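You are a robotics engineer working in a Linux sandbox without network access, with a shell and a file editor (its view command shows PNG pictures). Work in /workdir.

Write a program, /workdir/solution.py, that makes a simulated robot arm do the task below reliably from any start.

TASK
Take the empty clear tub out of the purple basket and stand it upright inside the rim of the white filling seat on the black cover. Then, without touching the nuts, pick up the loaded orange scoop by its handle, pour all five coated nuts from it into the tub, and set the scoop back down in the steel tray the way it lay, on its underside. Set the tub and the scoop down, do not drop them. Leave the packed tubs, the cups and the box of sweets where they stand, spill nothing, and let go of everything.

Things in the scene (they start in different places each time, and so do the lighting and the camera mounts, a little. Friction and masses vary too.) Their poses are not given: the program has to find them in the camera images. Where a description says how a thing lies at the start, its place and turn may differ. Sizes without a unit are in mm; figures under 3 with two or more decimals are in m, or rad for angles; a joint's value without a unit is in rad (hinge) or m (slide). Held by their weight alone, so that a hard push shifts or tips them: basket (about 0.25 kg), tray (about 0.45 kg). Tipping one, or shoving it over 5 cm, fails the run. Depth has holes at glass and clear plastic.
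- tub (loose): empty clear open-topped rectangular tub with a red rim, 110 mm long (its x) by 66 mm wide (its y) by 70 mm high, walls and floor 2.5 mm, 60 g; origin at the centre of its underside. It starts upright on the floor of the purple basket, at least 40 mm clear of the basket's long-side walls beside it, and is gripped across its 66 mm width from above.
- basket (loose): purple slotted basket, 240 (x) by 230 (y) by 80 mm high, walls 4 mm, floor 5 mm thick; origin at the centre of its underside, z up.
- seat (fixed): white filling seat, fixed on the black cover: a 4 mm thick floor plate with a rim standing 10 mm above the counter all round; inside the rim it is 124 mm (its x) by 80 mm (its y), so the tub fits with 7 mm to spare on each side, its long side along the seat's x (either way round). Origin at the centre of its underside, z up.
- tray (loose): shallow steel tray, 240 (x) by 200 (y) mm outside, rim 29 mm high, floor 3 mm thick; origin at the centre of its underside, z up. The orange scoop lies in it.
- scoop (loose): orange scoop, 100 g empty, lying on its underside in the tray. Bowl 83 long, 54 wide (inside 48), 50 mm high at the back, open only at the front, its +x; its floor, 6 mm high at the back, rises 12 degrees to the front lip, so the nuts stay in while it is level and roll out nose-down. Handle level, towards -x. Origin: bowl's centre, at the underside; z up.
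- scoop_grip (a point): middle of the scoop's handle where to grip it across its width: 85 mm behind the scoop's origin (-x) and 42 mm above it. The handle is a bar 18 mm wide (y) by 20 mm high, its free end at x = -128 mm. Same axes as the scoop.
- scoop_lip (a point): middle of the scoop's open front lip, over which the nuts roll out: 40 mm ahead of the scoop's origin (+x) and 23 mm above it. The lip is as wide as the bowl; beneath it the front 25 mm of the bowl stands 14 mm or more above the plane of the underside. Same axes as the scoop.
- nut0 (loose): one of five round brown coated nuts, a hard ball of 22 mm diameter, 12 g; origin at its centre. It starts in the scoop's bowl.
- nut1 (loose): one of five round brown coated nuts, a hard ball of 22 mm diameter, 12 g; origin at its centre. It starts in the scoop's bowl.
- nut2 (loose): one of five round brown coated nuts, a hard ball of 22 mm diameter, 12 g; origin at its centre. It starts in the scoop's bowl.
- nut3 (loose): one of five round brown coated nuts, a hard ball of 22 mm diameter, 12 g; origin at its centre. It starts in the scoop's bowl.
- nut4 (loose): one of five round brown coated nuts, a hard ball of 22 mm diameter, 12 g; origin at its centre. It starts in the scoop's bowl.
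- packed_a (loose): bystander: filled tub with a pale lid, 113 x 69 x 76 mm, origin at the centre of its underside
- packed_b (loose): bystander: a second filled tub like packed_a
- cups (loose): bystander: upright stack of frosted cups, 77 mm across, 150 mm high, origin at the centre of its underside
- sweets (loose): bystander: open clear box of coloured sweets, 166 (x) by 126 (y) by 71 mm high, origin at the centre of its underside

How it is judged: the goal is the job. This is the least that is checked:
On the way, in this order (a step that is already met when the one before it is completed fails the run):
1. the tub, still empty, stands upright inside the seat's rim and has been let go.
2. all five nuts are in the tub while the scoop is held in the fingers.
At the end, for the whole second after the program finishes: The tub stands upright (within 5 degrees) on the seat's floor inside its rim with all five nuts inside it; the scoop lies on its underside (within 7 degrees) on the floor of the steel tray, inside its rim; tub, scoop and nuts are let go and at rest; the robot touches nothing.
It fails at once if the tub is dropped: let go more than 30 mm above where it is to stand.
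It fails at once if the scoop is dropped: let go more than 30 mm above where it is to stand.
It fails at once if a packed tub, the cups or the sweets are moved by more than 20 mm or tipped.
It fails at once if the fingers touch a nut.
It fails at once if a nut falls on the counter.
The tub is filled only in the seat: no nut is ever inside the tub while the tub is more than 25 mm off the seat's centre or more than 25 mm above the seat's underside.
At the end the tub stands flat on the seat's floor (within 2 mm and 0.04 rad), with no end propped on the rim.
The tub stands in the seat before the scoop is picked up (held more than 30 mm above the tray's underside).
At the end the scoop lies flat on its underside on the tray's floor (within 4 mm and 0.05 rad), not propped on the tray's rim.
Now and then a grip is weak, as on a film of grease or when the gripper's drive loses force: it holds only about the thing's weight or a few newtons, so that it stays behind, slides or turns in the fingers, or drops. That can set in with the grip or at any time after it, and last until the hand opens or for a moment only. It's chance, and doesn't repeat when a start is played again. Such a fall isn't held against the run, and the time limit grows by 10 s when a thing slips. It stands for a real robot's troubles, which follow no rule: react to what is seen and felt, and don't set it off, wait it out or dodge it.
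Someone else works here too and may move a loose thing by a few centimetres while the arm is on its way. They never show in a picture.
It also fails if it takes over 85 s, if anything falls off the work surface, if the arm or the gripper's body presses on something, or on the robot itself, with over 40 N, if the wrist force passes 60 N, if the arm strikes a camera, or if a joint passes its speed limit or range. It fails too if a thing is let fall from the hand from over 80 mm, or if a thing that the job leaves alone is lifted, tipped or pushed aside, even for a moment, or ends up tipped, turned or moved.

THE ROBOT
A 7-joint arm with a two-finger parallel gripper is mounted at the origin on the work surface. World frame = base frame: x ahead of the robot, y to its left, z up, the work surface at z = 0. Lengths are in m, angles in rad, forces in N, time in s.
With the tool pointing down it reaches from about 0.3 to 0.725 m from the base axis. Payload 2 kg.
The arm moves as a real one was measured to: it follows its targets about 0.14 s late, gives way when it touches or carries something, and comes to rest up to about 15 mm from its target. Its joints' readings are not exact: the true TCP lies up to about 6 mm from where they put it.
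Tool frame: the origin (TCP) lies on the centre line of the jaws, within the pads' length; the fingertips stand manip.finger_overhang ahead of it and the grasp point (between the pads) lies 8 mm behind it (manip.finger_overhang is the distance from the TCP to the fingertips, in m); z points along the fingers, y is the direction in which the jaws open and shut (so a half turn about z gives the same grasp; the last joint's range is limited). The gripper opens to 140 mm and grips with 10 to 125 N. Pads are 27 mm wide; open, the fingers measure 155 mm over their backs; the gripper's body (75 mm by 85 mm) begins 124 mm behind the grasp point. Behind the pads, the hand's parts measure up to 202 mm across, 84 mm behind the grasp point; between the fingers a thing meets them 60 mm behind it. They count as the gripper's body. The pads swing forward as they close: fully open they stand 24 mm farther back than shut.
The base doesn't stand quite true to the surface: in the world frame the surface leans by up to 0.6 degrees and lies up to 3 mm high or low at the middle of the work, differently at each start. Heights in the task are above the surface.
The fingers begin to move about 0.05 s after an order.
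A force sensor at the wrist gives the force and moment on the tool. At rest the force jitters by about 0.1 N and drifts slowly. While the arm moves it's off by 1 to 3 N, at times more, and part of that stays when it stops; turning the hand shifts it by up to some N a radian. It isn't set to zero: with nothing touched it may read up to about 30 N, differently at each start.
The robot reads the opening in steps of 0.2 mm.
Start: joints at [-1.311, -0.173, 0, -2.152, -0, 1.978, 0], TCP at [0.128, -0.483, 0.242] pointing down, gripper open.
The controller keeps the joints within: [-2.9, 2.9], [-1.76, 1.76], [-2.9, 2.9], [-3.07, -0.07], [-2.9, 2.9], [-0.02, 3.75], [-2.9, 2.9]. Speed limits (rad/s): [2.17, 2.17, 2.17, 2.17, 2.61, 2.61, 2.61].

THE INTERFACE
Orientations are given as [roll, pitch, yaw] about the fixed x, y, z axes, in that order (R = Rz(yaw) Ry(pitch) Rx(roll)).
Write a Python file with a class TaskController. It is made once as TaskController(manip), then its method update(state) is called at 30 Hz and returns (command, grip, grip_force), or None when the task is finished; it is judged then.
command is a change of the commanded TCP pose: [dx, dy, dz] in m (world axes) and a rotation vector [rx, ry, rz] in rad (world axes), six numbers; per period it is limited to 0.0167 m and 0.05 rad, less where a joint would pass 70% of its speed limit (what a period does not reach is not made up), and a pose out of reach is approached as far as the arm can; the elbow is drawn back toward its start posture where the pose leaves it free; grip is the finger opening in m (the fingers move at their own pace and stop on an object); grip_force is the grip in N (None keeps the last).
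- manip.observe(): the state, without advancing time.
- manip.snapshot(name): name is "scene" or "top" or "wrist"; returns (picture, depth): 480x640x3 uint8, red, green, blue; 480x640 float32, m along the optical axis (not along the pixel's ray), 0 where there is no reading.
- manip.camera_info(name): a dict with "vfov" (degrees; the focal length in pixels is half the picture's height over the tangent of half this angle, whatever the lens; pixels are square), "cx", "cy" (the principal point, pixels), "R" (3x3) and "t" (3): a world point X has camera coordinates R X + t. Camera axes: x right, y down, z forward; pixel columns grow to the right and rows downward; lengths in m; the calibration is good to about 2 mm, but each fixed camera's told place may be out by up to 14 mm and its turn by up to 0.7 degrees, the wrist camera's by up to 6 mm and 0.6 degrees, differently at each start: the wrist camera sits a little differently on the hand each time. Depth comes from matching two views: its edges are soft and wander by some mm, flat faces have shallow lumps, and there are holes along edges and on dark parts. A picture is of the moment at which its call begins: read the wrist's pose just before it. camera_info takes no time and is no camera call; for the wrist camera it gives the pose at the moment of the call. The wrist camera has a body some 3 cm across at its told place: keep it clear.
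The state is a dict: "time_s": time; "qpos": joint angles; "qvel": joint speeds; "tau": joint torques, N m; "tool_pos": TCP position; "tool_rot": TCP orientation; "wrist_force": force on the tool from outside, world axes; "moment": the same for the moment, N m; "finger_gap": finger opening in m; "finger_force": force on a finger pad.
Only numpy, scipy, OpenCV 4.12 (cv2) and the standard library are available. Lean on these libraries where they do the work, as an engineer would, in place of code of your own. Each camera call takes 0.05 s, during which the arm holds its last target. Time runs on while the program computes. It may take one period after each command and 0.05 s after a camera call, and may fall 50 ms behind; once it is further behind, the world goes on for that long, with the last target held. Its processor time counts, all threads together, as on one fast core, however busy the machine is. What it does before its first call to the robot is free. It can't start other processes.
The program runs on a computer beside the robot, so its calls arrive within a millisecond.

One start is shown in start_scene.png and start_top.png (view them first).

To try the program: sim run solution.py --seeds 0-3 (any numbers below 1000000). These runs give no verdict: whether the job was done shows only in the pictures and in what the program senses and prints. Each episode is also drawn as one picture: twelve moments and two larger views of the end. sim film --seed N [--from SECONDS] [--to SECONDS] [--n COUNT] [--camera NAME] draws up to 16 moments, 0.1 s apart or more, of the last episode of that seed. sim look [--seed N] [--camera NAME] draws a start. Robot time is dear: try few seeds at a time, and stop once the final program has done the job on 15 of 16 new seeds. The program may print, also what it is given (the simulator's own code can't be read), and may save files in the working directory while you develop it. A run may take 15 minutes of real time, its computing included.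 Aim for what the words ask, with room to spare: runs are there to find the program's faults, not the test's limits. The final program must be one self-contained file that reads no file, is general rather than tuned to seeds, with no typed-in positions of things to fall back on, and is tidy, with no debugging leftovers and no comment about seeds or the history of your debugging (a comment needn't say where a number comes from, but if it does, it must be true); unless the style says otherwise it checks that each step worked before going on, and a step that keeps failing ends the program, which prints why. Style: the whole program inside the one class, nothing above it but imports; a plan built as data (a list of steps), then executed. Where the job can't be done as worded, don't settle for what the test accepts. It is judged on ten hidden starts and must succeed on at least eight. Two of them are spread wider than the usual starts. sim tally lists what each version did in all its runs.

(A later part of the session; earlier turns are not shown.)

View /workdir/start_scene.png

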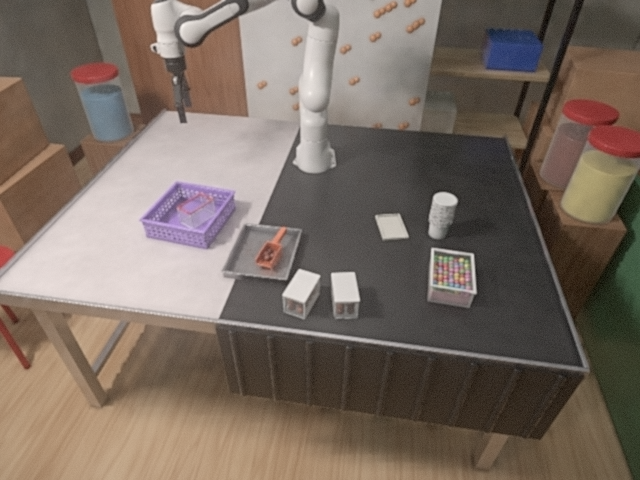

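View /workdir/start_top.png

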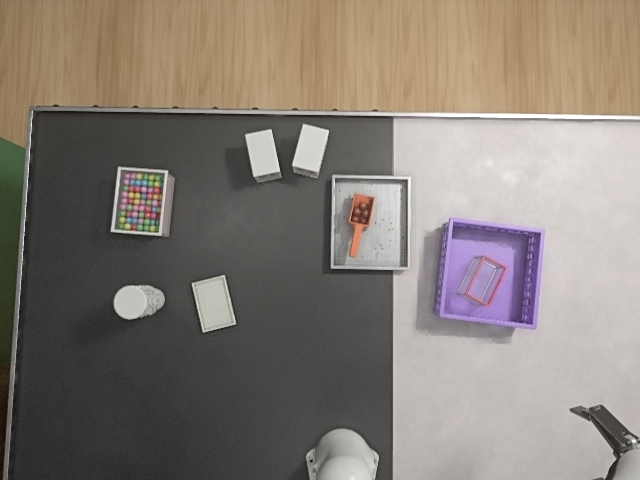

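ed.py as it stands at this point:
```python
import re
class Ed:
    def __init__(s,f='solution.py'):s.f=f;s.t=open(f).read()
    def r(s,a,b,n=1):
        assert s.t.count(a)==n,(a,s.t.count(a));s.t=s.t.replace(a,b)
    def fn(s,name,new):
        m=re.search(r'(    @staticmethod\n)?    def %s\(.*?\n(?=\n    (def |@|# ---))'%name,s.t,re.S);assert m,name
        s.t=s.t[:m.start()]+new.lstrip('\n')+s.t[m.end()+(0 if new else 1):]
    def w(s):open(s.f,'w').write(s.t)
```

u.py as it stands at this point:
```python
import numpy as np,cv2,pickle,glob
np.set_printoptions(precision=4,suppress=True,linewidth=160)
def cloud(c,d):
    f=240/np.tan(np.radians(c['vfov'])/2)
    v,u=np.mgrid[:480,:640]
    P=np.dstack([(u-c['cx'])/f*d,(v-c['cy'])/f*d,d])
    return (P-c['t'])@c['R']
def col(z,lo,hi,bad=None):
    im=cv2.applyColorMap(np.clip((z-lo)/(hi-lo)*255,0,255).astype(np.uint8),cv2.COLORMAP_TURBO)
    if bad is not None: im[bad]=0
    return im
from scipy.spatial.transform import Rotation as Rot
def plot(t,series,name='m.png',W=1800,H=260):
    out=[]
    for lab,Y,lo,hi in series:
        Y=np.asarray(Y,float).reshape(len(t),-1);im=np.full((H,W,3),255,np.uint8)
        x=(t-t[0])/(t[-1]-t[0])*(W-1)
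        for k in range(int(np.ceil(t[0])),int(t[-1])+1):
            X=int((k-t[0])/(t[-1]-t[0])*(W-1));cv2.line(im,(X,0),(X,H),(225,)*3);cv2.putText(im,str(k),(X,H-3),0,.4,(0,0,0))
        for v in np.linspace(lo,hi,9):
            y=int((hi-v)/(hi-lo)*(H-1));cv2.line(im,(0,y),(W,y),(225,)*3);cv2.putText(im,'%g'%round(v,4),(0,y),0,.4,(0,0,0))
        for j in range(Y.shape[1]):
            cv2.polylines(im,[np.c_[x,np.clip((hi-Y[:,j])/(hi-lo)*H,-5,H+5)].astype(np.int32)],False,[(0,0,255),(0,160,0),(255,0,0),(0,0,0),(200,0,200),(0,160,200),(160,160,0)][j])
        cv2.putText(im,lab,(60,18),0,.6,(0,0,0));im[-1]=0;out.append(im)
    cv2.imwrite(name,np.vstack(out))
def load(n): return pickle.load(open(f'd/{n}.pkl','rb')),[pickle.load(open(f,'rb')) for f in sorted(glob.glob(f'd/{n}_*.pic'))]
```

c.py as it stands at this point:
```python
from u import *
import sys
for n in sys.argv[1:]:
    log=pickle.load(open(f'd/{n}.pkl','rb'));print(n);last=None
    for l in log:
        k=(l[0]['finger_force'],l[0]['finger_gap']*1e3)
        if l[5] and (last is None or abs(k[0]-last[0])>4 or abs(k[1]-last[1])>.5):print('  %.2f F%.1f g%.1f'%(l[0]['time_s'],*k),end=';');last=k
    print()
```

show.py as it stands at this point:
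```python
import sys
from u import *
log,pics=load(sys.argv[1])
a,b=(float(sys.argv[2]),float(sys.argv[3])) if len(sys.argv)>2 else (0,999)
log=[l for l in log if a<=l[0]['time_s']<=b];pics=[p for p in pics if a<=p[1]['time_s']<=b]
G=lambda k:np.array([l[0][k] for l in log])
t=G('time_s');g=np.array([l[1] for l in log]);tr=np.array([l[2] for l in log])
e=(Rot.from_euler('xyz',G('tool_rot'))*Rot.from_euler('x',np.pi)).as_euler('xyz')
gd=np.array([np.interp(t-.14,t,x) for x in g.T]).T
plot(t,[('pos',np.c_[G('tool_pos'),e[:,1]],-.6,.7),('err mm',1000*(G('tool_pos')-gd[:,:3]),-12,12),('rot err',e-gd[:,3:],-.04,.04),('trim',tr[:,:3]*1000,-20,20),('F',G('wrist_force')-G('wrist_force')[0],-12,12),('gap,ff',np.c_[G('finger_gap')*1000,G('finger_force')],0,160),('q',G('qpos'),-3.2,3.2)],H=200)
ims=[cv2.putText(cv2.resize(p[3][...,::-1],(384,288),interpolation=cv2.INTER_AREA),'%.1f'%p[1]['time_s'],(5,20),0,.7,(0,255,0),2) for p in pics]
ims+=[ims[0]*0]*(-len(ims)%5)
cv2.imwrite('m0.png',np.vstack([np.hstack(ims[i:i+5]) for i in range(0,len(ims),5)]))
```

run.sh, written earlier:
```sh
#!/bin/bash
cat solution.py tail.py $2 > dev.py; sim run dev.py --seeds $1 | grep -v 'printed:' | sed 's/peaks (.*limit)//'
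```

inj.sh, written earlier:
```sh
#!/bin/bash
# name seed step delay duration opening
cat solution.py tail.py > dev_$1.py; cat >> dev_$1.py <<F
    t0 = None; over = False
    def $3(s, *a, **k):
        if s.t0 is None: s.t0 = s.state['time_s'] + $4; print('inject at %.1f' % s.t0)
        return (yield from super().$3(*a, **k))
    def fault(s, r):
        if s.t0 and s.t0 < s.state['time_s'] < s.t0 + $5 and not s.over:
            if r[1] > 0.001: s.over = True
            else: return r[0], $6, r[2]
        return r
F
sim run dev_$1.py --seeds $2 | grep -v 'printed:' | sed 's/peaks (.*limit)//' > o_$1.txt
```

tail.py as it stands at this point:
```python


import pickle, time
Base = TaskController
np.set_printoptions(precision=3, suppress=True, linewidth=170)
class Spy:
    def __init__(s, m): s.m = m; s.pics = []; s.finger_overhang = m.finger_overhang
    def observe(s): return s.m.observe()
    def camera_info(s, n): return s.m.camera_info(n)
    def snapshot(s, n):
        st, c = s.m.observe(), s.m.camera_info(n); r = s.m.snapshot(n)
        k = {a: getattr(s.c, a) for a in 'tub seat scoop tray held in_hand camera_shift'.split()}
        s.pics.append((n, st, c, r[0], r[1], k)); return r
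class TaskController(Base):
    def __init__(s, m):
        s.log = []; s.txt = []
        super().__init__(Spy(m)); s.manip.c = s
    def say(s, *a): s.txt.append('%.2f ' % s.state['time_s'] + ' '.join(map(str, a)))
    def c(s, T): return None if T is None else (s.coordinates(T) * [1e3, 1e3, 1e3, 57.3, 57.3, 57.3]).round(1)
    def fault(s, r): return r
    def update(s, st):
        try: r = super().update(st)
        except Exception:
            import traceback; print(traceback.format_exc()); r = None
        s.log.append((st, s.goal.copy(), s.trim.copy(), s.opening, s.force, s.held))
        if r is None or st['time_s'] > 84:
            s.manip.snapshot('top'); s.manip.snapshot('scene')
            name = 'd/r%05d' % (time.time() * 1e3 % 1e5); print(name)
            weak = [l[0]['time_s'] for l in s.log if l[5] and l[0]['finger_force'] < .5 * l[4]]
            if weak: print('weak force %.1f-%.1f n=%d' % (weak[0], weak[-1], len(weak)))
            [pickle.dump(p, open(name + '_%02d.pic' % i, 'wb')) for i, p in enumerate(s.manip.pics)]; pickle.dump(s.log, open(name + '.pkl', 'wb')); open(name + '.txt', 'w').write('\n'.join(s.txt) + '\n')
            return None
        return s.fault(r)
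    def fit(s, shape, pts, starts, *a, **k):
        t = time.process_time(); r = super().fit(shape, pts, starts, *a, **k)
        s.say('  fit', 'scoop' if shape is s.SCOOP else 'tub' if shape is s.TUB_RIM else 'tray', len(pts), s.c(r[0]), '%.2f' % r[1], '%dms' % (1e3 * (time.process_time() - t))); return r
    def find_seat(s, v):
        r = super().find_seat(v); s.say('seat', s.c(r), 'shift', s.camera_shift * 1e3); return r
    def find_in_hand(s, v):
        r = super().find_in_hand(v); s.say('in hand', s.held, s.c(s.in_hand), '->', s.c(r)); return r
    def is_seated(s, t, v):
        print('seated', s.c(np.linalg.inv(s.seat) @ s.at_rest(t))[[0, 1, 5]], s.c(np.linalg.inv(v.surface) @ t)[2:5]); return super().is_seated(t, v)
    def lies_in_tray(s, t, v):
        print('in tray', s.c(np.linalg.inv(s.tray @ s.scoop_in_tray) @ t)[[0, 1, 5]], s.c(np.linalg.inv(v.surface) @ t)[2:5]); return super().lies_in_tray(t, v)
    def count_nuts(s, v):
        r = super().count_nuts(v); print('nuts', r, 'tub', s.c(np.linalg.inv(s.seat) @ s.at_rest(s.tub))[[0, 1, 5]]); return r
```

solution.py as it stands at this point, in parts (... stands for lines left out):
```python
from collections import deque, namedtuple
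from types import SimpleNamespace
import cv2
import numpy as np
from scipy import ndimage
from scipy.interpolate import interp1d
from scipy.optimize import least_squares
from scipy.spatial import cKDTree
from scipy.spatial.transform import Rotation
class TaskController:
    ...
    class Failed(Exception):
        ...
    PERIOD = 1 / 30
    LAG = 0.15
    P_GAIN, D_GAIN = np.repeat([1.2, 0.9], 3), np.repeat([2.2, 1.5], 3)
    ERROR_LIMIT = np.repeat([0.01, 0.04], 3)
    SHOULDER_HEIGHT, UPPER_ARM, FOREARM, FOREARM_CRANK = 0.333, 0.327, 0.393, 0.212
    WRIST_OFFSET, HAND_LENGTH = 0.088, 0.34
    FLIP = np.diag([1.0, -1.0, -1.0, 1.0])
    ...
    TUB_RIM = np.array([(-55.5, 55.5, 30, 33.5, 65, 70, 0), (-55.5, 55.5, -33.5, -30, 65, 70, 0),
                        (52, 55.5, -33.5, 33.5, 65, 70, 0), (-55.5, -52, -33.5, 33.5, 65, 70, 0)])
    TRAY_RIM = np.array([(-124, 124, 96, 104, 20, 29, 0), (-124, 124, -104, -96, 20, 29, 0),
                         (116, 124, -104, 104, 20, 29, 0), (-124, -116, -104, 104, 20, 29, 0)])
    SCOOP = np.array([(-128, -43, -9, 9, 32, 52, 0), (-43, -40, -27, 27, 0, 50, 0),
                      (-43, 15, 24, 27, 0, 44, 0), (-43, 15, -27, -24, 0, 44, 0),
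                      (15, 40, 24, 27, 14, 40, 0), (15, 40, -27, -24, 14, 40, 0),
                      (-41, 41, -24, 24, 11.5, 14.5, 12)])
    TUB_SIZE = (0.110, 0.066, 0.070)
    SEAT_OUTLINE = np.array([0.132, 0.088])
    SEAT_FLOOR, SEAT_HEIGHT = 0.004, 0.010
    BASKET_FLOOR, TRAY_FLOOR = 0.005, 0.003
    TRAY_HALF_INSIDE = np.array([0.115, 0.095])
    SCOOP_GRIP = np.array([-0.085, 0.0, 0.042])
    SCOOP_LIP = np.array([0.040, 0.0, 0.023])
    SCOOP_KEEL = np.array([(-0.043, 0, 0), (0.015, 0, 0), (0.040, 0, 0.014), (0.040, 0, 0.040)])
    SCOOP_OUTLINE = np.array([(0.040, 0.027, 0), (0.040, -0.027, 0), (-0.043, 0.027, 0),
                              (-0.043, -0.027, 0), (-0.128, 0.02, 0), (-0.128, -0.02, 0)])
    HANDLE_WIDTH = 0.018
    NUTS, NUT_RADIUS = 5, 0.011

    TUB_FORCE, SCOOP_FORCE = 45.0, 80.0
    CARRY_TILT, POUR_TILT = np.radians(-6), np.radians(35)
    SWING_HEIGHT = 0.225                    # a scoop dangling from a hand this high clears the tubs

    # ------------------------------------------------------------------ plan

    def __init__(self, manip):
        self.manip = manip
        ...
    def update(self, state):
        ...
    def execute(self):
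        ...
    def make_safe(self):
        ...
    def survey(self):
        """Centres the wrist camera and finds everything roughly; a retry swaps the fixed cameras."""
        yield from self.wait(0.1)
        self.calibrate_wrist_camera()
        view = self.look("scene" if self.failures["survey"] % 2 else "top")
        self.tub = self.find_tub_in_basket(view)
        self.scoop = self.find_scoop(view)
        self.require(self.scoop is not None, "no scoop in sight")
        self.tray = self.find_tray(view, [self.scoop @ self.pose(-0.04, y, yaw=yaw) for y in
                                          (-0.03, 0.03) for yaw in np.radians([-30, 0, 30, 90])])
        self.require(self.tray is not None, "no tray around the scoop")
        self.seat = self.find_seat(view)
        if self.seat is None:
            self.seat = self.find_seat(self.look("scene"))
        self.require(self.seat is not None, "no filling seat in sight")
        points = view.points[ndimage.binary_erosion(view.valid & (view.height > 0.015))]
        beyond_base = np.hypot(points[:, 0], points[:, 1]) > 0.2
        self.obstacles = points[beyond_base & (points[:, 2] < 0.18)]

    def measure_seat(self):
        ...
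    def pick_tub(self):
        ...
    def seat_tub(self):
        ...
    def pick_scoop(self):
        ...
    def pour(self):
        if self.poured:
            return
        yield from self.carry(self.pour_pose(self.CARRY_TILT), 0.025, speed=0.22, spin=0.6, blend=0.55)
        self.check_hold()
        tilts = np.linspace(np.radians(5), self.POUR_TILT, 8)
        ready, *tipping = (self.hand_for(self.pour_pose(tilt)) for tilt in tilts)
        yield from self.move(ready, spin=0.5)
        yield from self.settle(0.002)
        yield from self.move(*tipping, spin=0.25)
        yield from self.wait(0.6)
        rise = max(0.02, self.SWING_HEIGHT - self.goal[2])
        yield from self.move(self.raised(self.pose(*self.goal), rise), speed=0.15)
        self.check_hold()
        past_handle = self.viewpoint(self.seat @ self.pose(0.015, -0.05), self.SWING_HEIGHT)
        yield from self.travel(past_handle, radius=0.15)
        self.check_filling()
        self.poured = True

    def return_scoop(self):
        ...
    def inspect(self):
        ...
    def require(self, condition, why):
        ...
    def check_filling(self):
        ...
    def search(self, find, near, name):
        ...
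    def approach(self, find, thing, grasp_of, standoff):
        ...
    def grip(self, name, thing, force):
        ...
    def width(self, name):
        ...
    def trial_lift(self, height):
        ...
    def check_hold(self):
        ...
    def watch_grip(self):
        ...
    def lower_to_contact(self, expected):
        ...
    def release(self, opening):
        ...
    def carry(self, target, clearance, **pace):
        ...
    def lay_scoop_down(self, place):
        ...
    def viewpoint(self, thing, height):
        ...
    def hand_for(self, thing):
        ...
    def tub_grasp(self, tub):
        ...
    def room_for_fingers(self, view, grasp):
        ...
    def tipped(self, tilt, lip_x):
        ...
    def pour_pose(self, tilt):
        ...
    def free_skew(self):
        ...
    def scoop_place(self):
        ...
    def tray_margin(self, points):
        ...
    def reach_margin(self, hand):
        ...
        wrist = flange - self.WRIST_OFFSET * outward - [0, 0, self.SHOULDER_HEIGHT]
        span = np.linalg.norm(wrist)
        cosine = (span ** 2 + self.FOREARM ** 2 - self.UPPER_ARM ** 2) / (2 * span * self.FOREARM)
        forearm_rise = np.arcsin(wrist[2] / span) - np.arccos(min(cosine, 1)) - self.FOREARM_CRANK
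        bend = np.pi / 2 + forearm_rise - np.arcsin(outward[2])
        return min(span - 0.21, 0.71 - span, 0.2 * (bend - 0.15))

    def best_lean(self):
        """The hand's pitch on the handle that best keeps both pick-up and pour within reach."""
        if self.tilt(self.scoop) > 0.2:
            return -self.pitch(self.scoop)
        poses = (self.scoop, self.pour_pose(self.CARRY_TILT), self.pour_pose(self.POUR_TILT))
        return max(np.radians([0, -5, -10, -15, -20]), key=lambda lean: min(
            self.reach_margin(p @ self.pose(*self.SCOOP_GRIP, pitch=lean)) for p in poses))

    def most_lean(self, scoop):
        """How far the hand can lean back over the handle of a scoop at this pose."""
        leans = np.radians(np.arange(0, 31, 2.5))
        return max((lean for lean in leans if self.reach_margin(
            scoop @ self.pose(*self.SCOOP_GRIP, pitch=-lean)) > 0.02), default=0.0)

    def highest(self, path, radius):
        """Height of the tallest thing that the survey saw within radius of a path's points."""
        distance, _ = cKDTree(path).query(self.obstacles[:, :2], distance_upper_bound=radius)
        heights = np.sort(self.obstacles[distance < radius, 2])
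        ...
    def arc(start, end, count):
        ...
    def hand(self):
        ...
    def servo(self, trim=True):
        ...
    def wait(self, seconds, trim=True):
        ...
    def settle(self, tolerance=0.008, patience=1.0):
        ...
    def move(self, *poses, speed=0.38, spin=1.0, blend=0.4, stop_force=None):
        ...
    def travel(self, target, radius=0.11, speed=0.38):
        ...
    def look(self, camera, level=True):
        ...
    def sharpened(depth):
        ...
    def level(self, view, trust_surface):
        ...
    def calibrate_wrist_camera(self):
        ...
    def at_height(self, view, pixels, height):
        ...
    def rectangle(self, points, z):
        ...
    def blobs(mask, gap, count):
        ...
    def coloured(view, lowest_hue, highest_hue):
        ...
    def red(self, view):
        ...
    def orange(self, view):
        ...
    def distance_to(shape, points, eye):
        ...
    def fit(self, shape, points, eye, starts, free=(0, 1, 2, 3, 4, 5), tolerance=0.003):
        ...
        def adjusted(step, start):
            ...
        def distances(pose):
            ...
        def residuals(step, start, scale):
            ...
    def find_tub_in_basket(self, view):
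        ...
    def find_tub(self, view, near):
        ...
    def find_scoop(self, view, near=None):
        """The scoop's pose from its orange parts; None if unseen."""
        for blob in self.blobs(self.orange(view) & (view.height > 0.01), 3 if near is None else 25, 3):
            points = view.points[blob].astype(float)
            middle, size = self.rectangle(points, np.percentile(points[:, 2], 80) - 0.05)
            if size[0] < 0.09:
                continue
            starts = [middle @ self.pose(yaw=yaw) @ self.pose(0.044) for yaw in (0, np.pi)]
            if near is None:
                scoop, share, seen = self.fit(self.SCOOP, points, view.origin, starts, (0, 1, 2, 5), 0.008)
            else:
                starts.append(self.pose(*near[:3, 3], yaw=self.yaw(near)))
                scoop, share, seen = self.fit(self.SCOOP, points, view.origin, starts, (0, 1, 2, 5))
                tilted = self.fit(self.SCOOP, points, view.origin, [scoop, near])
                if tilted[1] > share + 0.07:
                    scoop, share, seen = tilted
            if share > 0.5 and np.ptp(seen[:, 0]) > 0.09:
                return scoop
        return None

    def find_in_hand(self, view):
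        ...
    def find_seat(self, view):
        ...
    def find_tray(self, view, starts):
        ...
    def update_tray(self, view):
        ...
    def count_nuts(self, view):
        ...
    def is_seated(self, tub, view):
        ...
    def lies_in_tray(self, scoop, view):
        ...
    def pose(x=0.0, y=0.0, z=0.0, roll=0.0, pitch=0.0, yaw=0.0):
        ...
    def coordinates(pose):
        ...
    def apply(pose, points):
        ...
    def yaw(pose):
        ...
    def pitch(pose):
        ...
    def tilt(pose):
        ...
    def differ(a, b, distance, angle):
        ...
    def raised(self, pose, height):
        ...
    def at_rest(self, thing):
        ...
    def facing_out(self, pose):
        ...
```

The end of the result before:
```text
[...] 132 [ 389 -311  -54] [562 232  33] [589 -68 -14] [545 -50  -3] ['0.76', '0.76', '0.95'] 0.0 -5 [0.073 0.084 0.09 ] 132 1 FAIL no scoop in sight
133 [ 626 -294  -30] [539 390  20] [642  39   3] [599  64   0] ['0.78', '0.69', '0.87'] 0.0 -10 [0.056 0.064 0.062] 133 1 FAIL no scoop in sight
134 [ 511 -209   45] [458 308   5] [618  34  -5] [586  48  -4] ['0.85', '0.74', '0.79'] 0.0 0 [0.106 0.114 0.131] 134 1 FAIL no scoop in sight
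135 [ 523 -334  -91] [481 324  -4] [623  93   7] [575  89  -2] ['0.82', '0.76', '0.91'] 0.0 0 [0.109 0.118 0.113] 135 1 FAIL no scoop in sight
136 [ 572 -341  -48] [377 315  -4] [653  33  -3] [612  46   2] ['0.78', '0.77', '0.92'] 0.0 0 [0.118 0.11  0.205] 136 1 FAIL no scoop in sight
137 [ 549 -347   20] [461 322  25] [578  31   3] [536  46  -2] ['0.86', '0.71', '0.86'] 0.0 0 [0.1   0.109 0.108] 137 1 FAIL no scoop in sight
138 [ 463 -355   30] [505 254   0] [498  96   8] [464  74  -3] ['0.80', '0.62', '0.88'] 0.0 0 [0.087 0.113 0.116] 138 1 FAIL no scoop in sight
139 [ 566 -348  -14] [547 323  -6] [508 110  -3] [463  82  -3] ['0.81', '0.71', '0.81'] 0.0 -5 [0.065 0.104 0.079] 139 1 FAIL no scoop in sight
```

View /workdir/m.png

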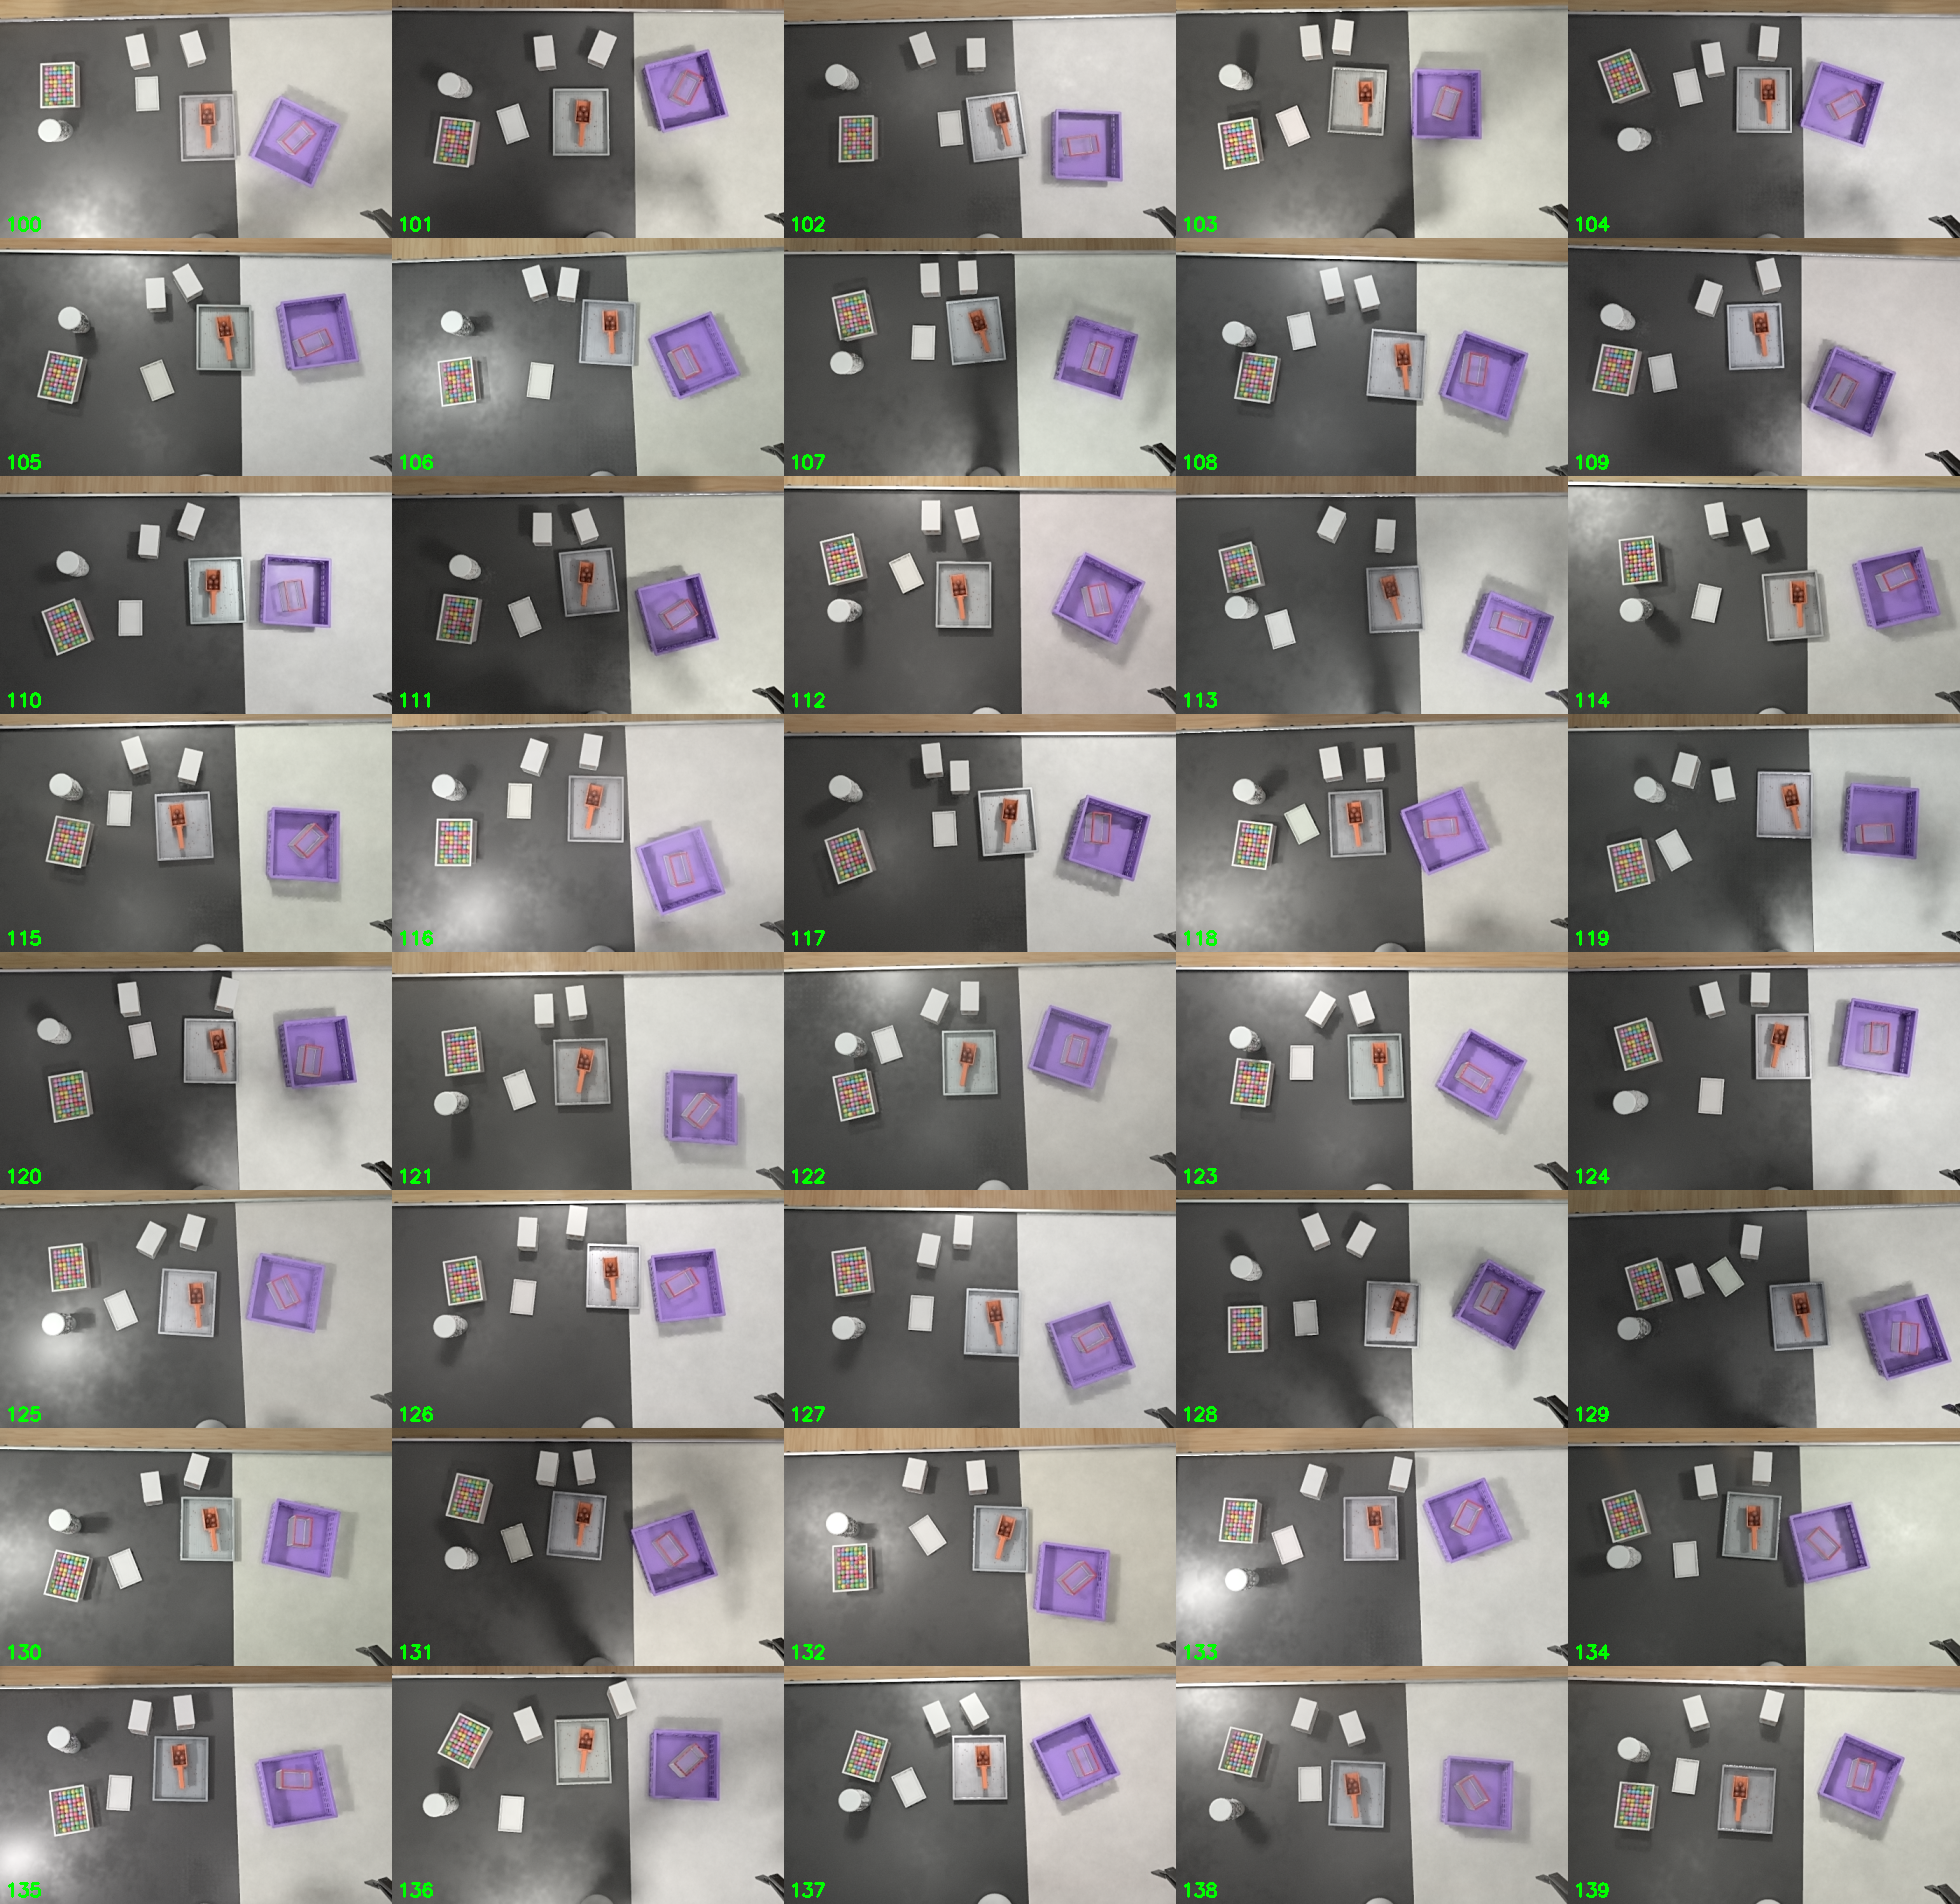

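```bash
cd /workdir; python3 - <<'E'
from ed import *
e=Ed()
e.r('''self.look("scene" if self.failures["survey"] % 2 else "top")''','''self.look("top")''')
e.r("Centres the wrist camera and finds everything roughly; a retry swaps the fixed cameras.","Centres the wrist camera on the open jaws and finds everything roughly from above.")
e.r("if share > 0.5 and np.ptp(seen[:, 0])","if share > (0.35 if near is None else 0.5) and np.ptp(seen[:, 0])")
e.r("np.radians(35)","np.radians(33)")
e.fn('best_lean','''
    def best_lean(self):
        """The least pitch of the hand on the handle that keeps pick-up and pour well in reach."""
        if self.tilt(self.scoop) > 0.2:
            return -self.pitch(self.scoop)
        poses = (self.scoop, self.pour_pose(self.CARRY_TILT), self.pour_pose(self.POUR_TILT))

        def margin(lean):
            grasp = self.pose(*self.SCOOP_GRIP, pitch=lean)
            return min(0.06, *(self.reach_margin(pose @ grasp) for pose in poses))

        return max(np.radians([0, -4, 4, -8, 8, -12, 12, -16, 16]), key=margin)
''')
e.r('''        ready, *tipping = (self.hand_for(self.pour_pose(tilt)) for tilt in tilts)
''','''        ready, *tipping = (self.hand_for(self.pour_pose(tilt)) for tilt in tilts)
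        tipping = [hand for hand in tipping if self.reach_margin(hand) > 0]
        self.require(tipping, "the arm cannot tip the scoop over the seat")
''')
e.w()
E
cat > diff.py <<'E'
from u import *
import re,sys
ims=[]
for s,n in re.findall(r'seed (\d+): .*?d/(r\d+)',open(sys.argv[1]).read(),re.S):
    log,pics=load(n);T=[p[3] for p in pics if p[0]=='top'];a,b=[cv2.cvtColor(x,cv2.COLOR_RGB2GRAY).astype(float) for x in (T[0],T[-1])];b*=np.median(a/(b+1))
    im=np.clip(np.dstack([b,b,a]),0,255).astype(np.uint8)[100:420,70:600];W=[p[3][...,::-1] for p in pics if p[0]=='wrist']
    ims.append(cv2.putText(np.hstack([im,W[-1][20:340,220:410],cv2.resize(W[-2][:440,130:490],(262,320))]),s,(5,310),0,.7,(0,255,0),2))
ims+=[ims[0]*0]*(len(ims)%2)
cv2.imwrite(sys.argv[2] if len(sys.argv)>2 else 'm.png',np.vstack([np.hstack(ims[i:i+2]) for i in range(0,len(ims),2)]))
E
./run.sh 105,113,122,124 | tee o.txt; python3 c.py $(grep -o 'r[0-9]\{5\}' o.txt); python3 diff.py o.txt
```

View /workdir/m.png

```text
seed 105: ran (50.65 s, 0.6 s of it while the program computed)
  : {'wrist_N': 6.44, 'joint_speed': 0.49}
    11.8 s: 'pick tub' failed, retrying: the grip on the tub was weak
    seated [0.8 0.3 0.6] [3.3 0.2 0. ]
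    nuts 5 tub [3.6 0.2 0.3]
    in tray [0.8 2.9 0.5] [2.4 0.1 0.3]
    nuts 5 tub [ 3.4 -0.1  0.2]
    seated [ 3.4 -0.1  0.2] [ 3.3  0.8 -0.1]
    Done: the tub is seated and filled, and the scoop is back in the tray.
    d/r77715
    weak force 8.5-16.0 n=64
seed 113: ran (49.44 s, 0.62 s of it while the program computed)
  : {'wrist_N': 9.8, 'joint_speed': 0.42}
    seated [ 0.6  1.8 -0.9] [ 3.  -0.4  0.2]
    nuts 5 tub [ 2.1  1.4 -1.4]
    in tray [3.1 2.7 0.1] [ 2.1 -0.7  0.4]
    nuts 5 tub [ 1.4  1.  -0.5]
    seated [ 1.4  1.  -0.5] [ 3.2 -0.3  0.1]
    Done: the tub is seated and filled, and the scoop is back in the tray.
    d/r63460
seed 122: ran (46.52 s, 0.5 s of it while the program computed)
  : {'wrist_N': 7.04, 'joint_speed': 0.64}
    seated [ 0.1 -0.1 -0.4] [ 3.5 -0.  -0.2]
    nuts 5 tub [ 3.2 -1.4 -1. ]
    in tray [-2.5  0.8 -1. ] [ 2.2 -0.   0.6]
    nuts 5 tub [ 1.9 -1.2 -0.8]
    seated [ 1.9 -1.2 -0.8] [ 3.3 -0.6  0.1]
    Done: the tub is seated and filled, and the scoop is back in the tray.
    d/r68986
seed 124: ran (44.63 s, 0.54 s of it while the program computed)
  : {'wrist_N': 9.95, 'joint_speed': 0.55}
    seated [2.  1.5 0.2] [ 3.5 -0.2 -0. ]
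    nuts 5 tub [2.3 1.8 0.7]
    in tray [2.1 1.8 0.9] [ 3.2 -0.4 -0.4]
    nuts 5 tub [2.4 1.5 0.4]
    seated [2.4 1.5 0.4] [ 3.3 -0.4 -0.1]
    Done: the tub is seated and filled, and the scoop is back in the tray.
    d/r56548
seed 105 drawn, picture: /workdir/pics/film_61_105.png
seed 113 drawn, picture: /workdir/pics/film_61_113.png
seed 122 drawn, picture: /workdir/pics/film_61_122.png
seed 124 drawn, picture: /workdir/pics/film_61_124.png
4 run
r77715
  8.52 F13.6 g65.7;  15.52 F47.6 g64.9;  15.75 F14.4 g65.7;  15.78 F6.0 g65.8;  16.02 F47.0 g64.7;  28.67 F78.3 g14.8;
r63460
  10.11 F47.9 g64.9;  25.96 F78.3 g14.9;
r68986
  9.65 F47.9 g65.0;  24.57 F78.3 g15.3;
r56548
  8.67 F47.8 g64.9;  22.23 F78.2 g15.1;
```

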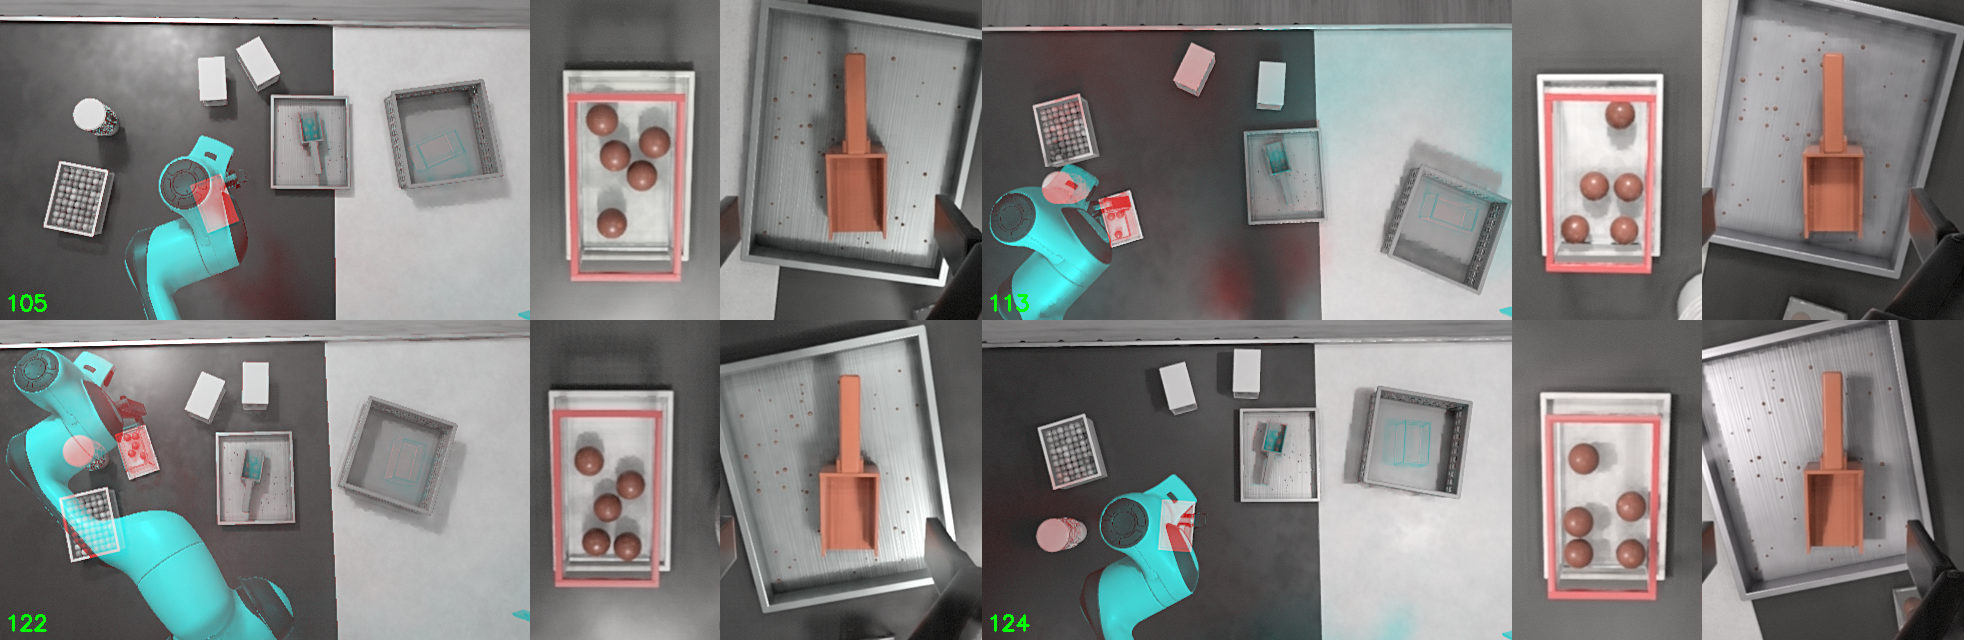

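```bash
cd /workdir; sim film --seed 122 --from 29.3 --to 31.6 --n 16 --camera scene; python3 show.py r68986 12 20; cp $(ls -t pics/part*|head -1) m1.png
sed -i "s/        print('in tray'/        s.manip.snapshot('top'); print('in tray'/; s/s.manip.snapshot('top'); s.manip.snapshot('scene')/s.manip.snapshot('scene')/" tail.py
./inj.sh a 2 pour 0.9 99 0.01785 & ./inj.sh b 4 return_scoop 0.7 0.3 0.02 & ./inj.sh c 3 seat_tub 1.1 0.3 0.068 & ./inj.sh d 8 seat_tub 1.7 0.3 0.068 & wait; tail -n 30 o_?.txt
```

View /workdir/m1.png

View /workdir/m0.png

```text
picture: /workdir/pics/part_1_122.png
==> o_a.txt <==
seed 2: ran (58.73 s, 0.52 s of it while the program computed)
  : {'wrist_N': 40.6, 'joint_speed': 0.56}
    seated [-0.8  0.3 -0.3] [ 3.9 -1.   0.1]
    inject at 25.0
    26.9 s: the scoop has moved in the fingers
    36.3 s: 'pour' failed, retrying: the tub is not where it was put
    Giving up: 'pour' failed 2 times: the tub is not where it was put
    54.3 s: the scoop has moved in the fingers
    in tray [5.7 2.6 1. ] [ 2.3 -0.9  0.6]
    d/r26705
    weak force 25.1-54.3 n=826
seed 2 drawn, picture: /workdir/pics/film_63_2.png
1 run

==> o_b.txt <==
seed 4: ran (52.73 s, 0.69 s of it while the program computed)
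  : {'wrist_N': 38.98, 'joint_speed': 0.43}
    seated [ 3.4 -0.8  0.1] [ 3.9 -0.4  0.1]
    nuts 5 tub [ 4.9 -0.7 -0.6]
    inject at 34.4
    34.8 s: 'return scoop' failed, retrying: the scoop slipped out of the fingers
    in tray [ 3.1 -0.1  0.2] [2.5 0.1 0.5]
    nuts 5 tub [ 4.6 -1.2 -0.4]
    seated [ 4.6 -1.2 -0.4] [ 3.5 -0.7 -0.3]
    Done: the tub is seated and filled, and the scoop is back in the tray.
    d/r07881
    weak force 34.5-34.8 n=10
seed 4 drawn, picture: /workdir/pics/film_62_4.png
1 run

==> o_c.txt <==
seed 3: ran (50.48 s, 0.79 s of it while the program computed)
  : {'wrist_N': 8.36, 'joint_speed': 0.33}
    inject at 11.2
    11.7 s: 'seat tub' failed, retrying: the tub slipped out of the fingers
    seated [ 2.3 -0.6 -0.4] [ 3.8 -0.9  0.3]
    nuts 5 tub [ 4.1 -0.   0.2]
    in tray [-3.4  0.  -0.6] [ 1.8 -0.1  1.3]
    nuts 5 tub [ 3.8 -1.2 -0.2]
    seated [ 3.8 -1.2 -0.2] [ 3.5 -1.   0.4]
    Done: the tub is seated and filled, and the scoop is back in the tray.
    d/r06271
    weak force 9.2-11.7 n=26
seed 3 drawn, picture: /workdir/pics/film_64_3.png
1 run

==> o_d.txt <==
seed 8: ran (63.88 s, 0.24 s of it while the program computed)
  : {'wrist_N': 13.47, 'joint_speed': 0.52}
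    inject at 12.1
    12.6 s: 'seat tub' failed, retrying: the tub slipped out of the fingers
    20.8 s: 'pick tub' failed, retrying: could not get the fingers around it
    31.3 s: 'pick tub' failed, retrying: could not get the fingers around it
    41.9 s: 'pick tub' failed, retrying: could not get the fingers around it
    52.3 s: 'pick tub' failed, retrying: could not get the fingers around it
    60.1 s: the tub has moved in the fingers
    Giving up: 'pick tub' failed 5 times: the grip on the tub was weak
    d/r33795
    weak force 12.2-12.6 n=11
seed 8 drawn, picture: /workdir/pics/film_65_8.png
1 run
```

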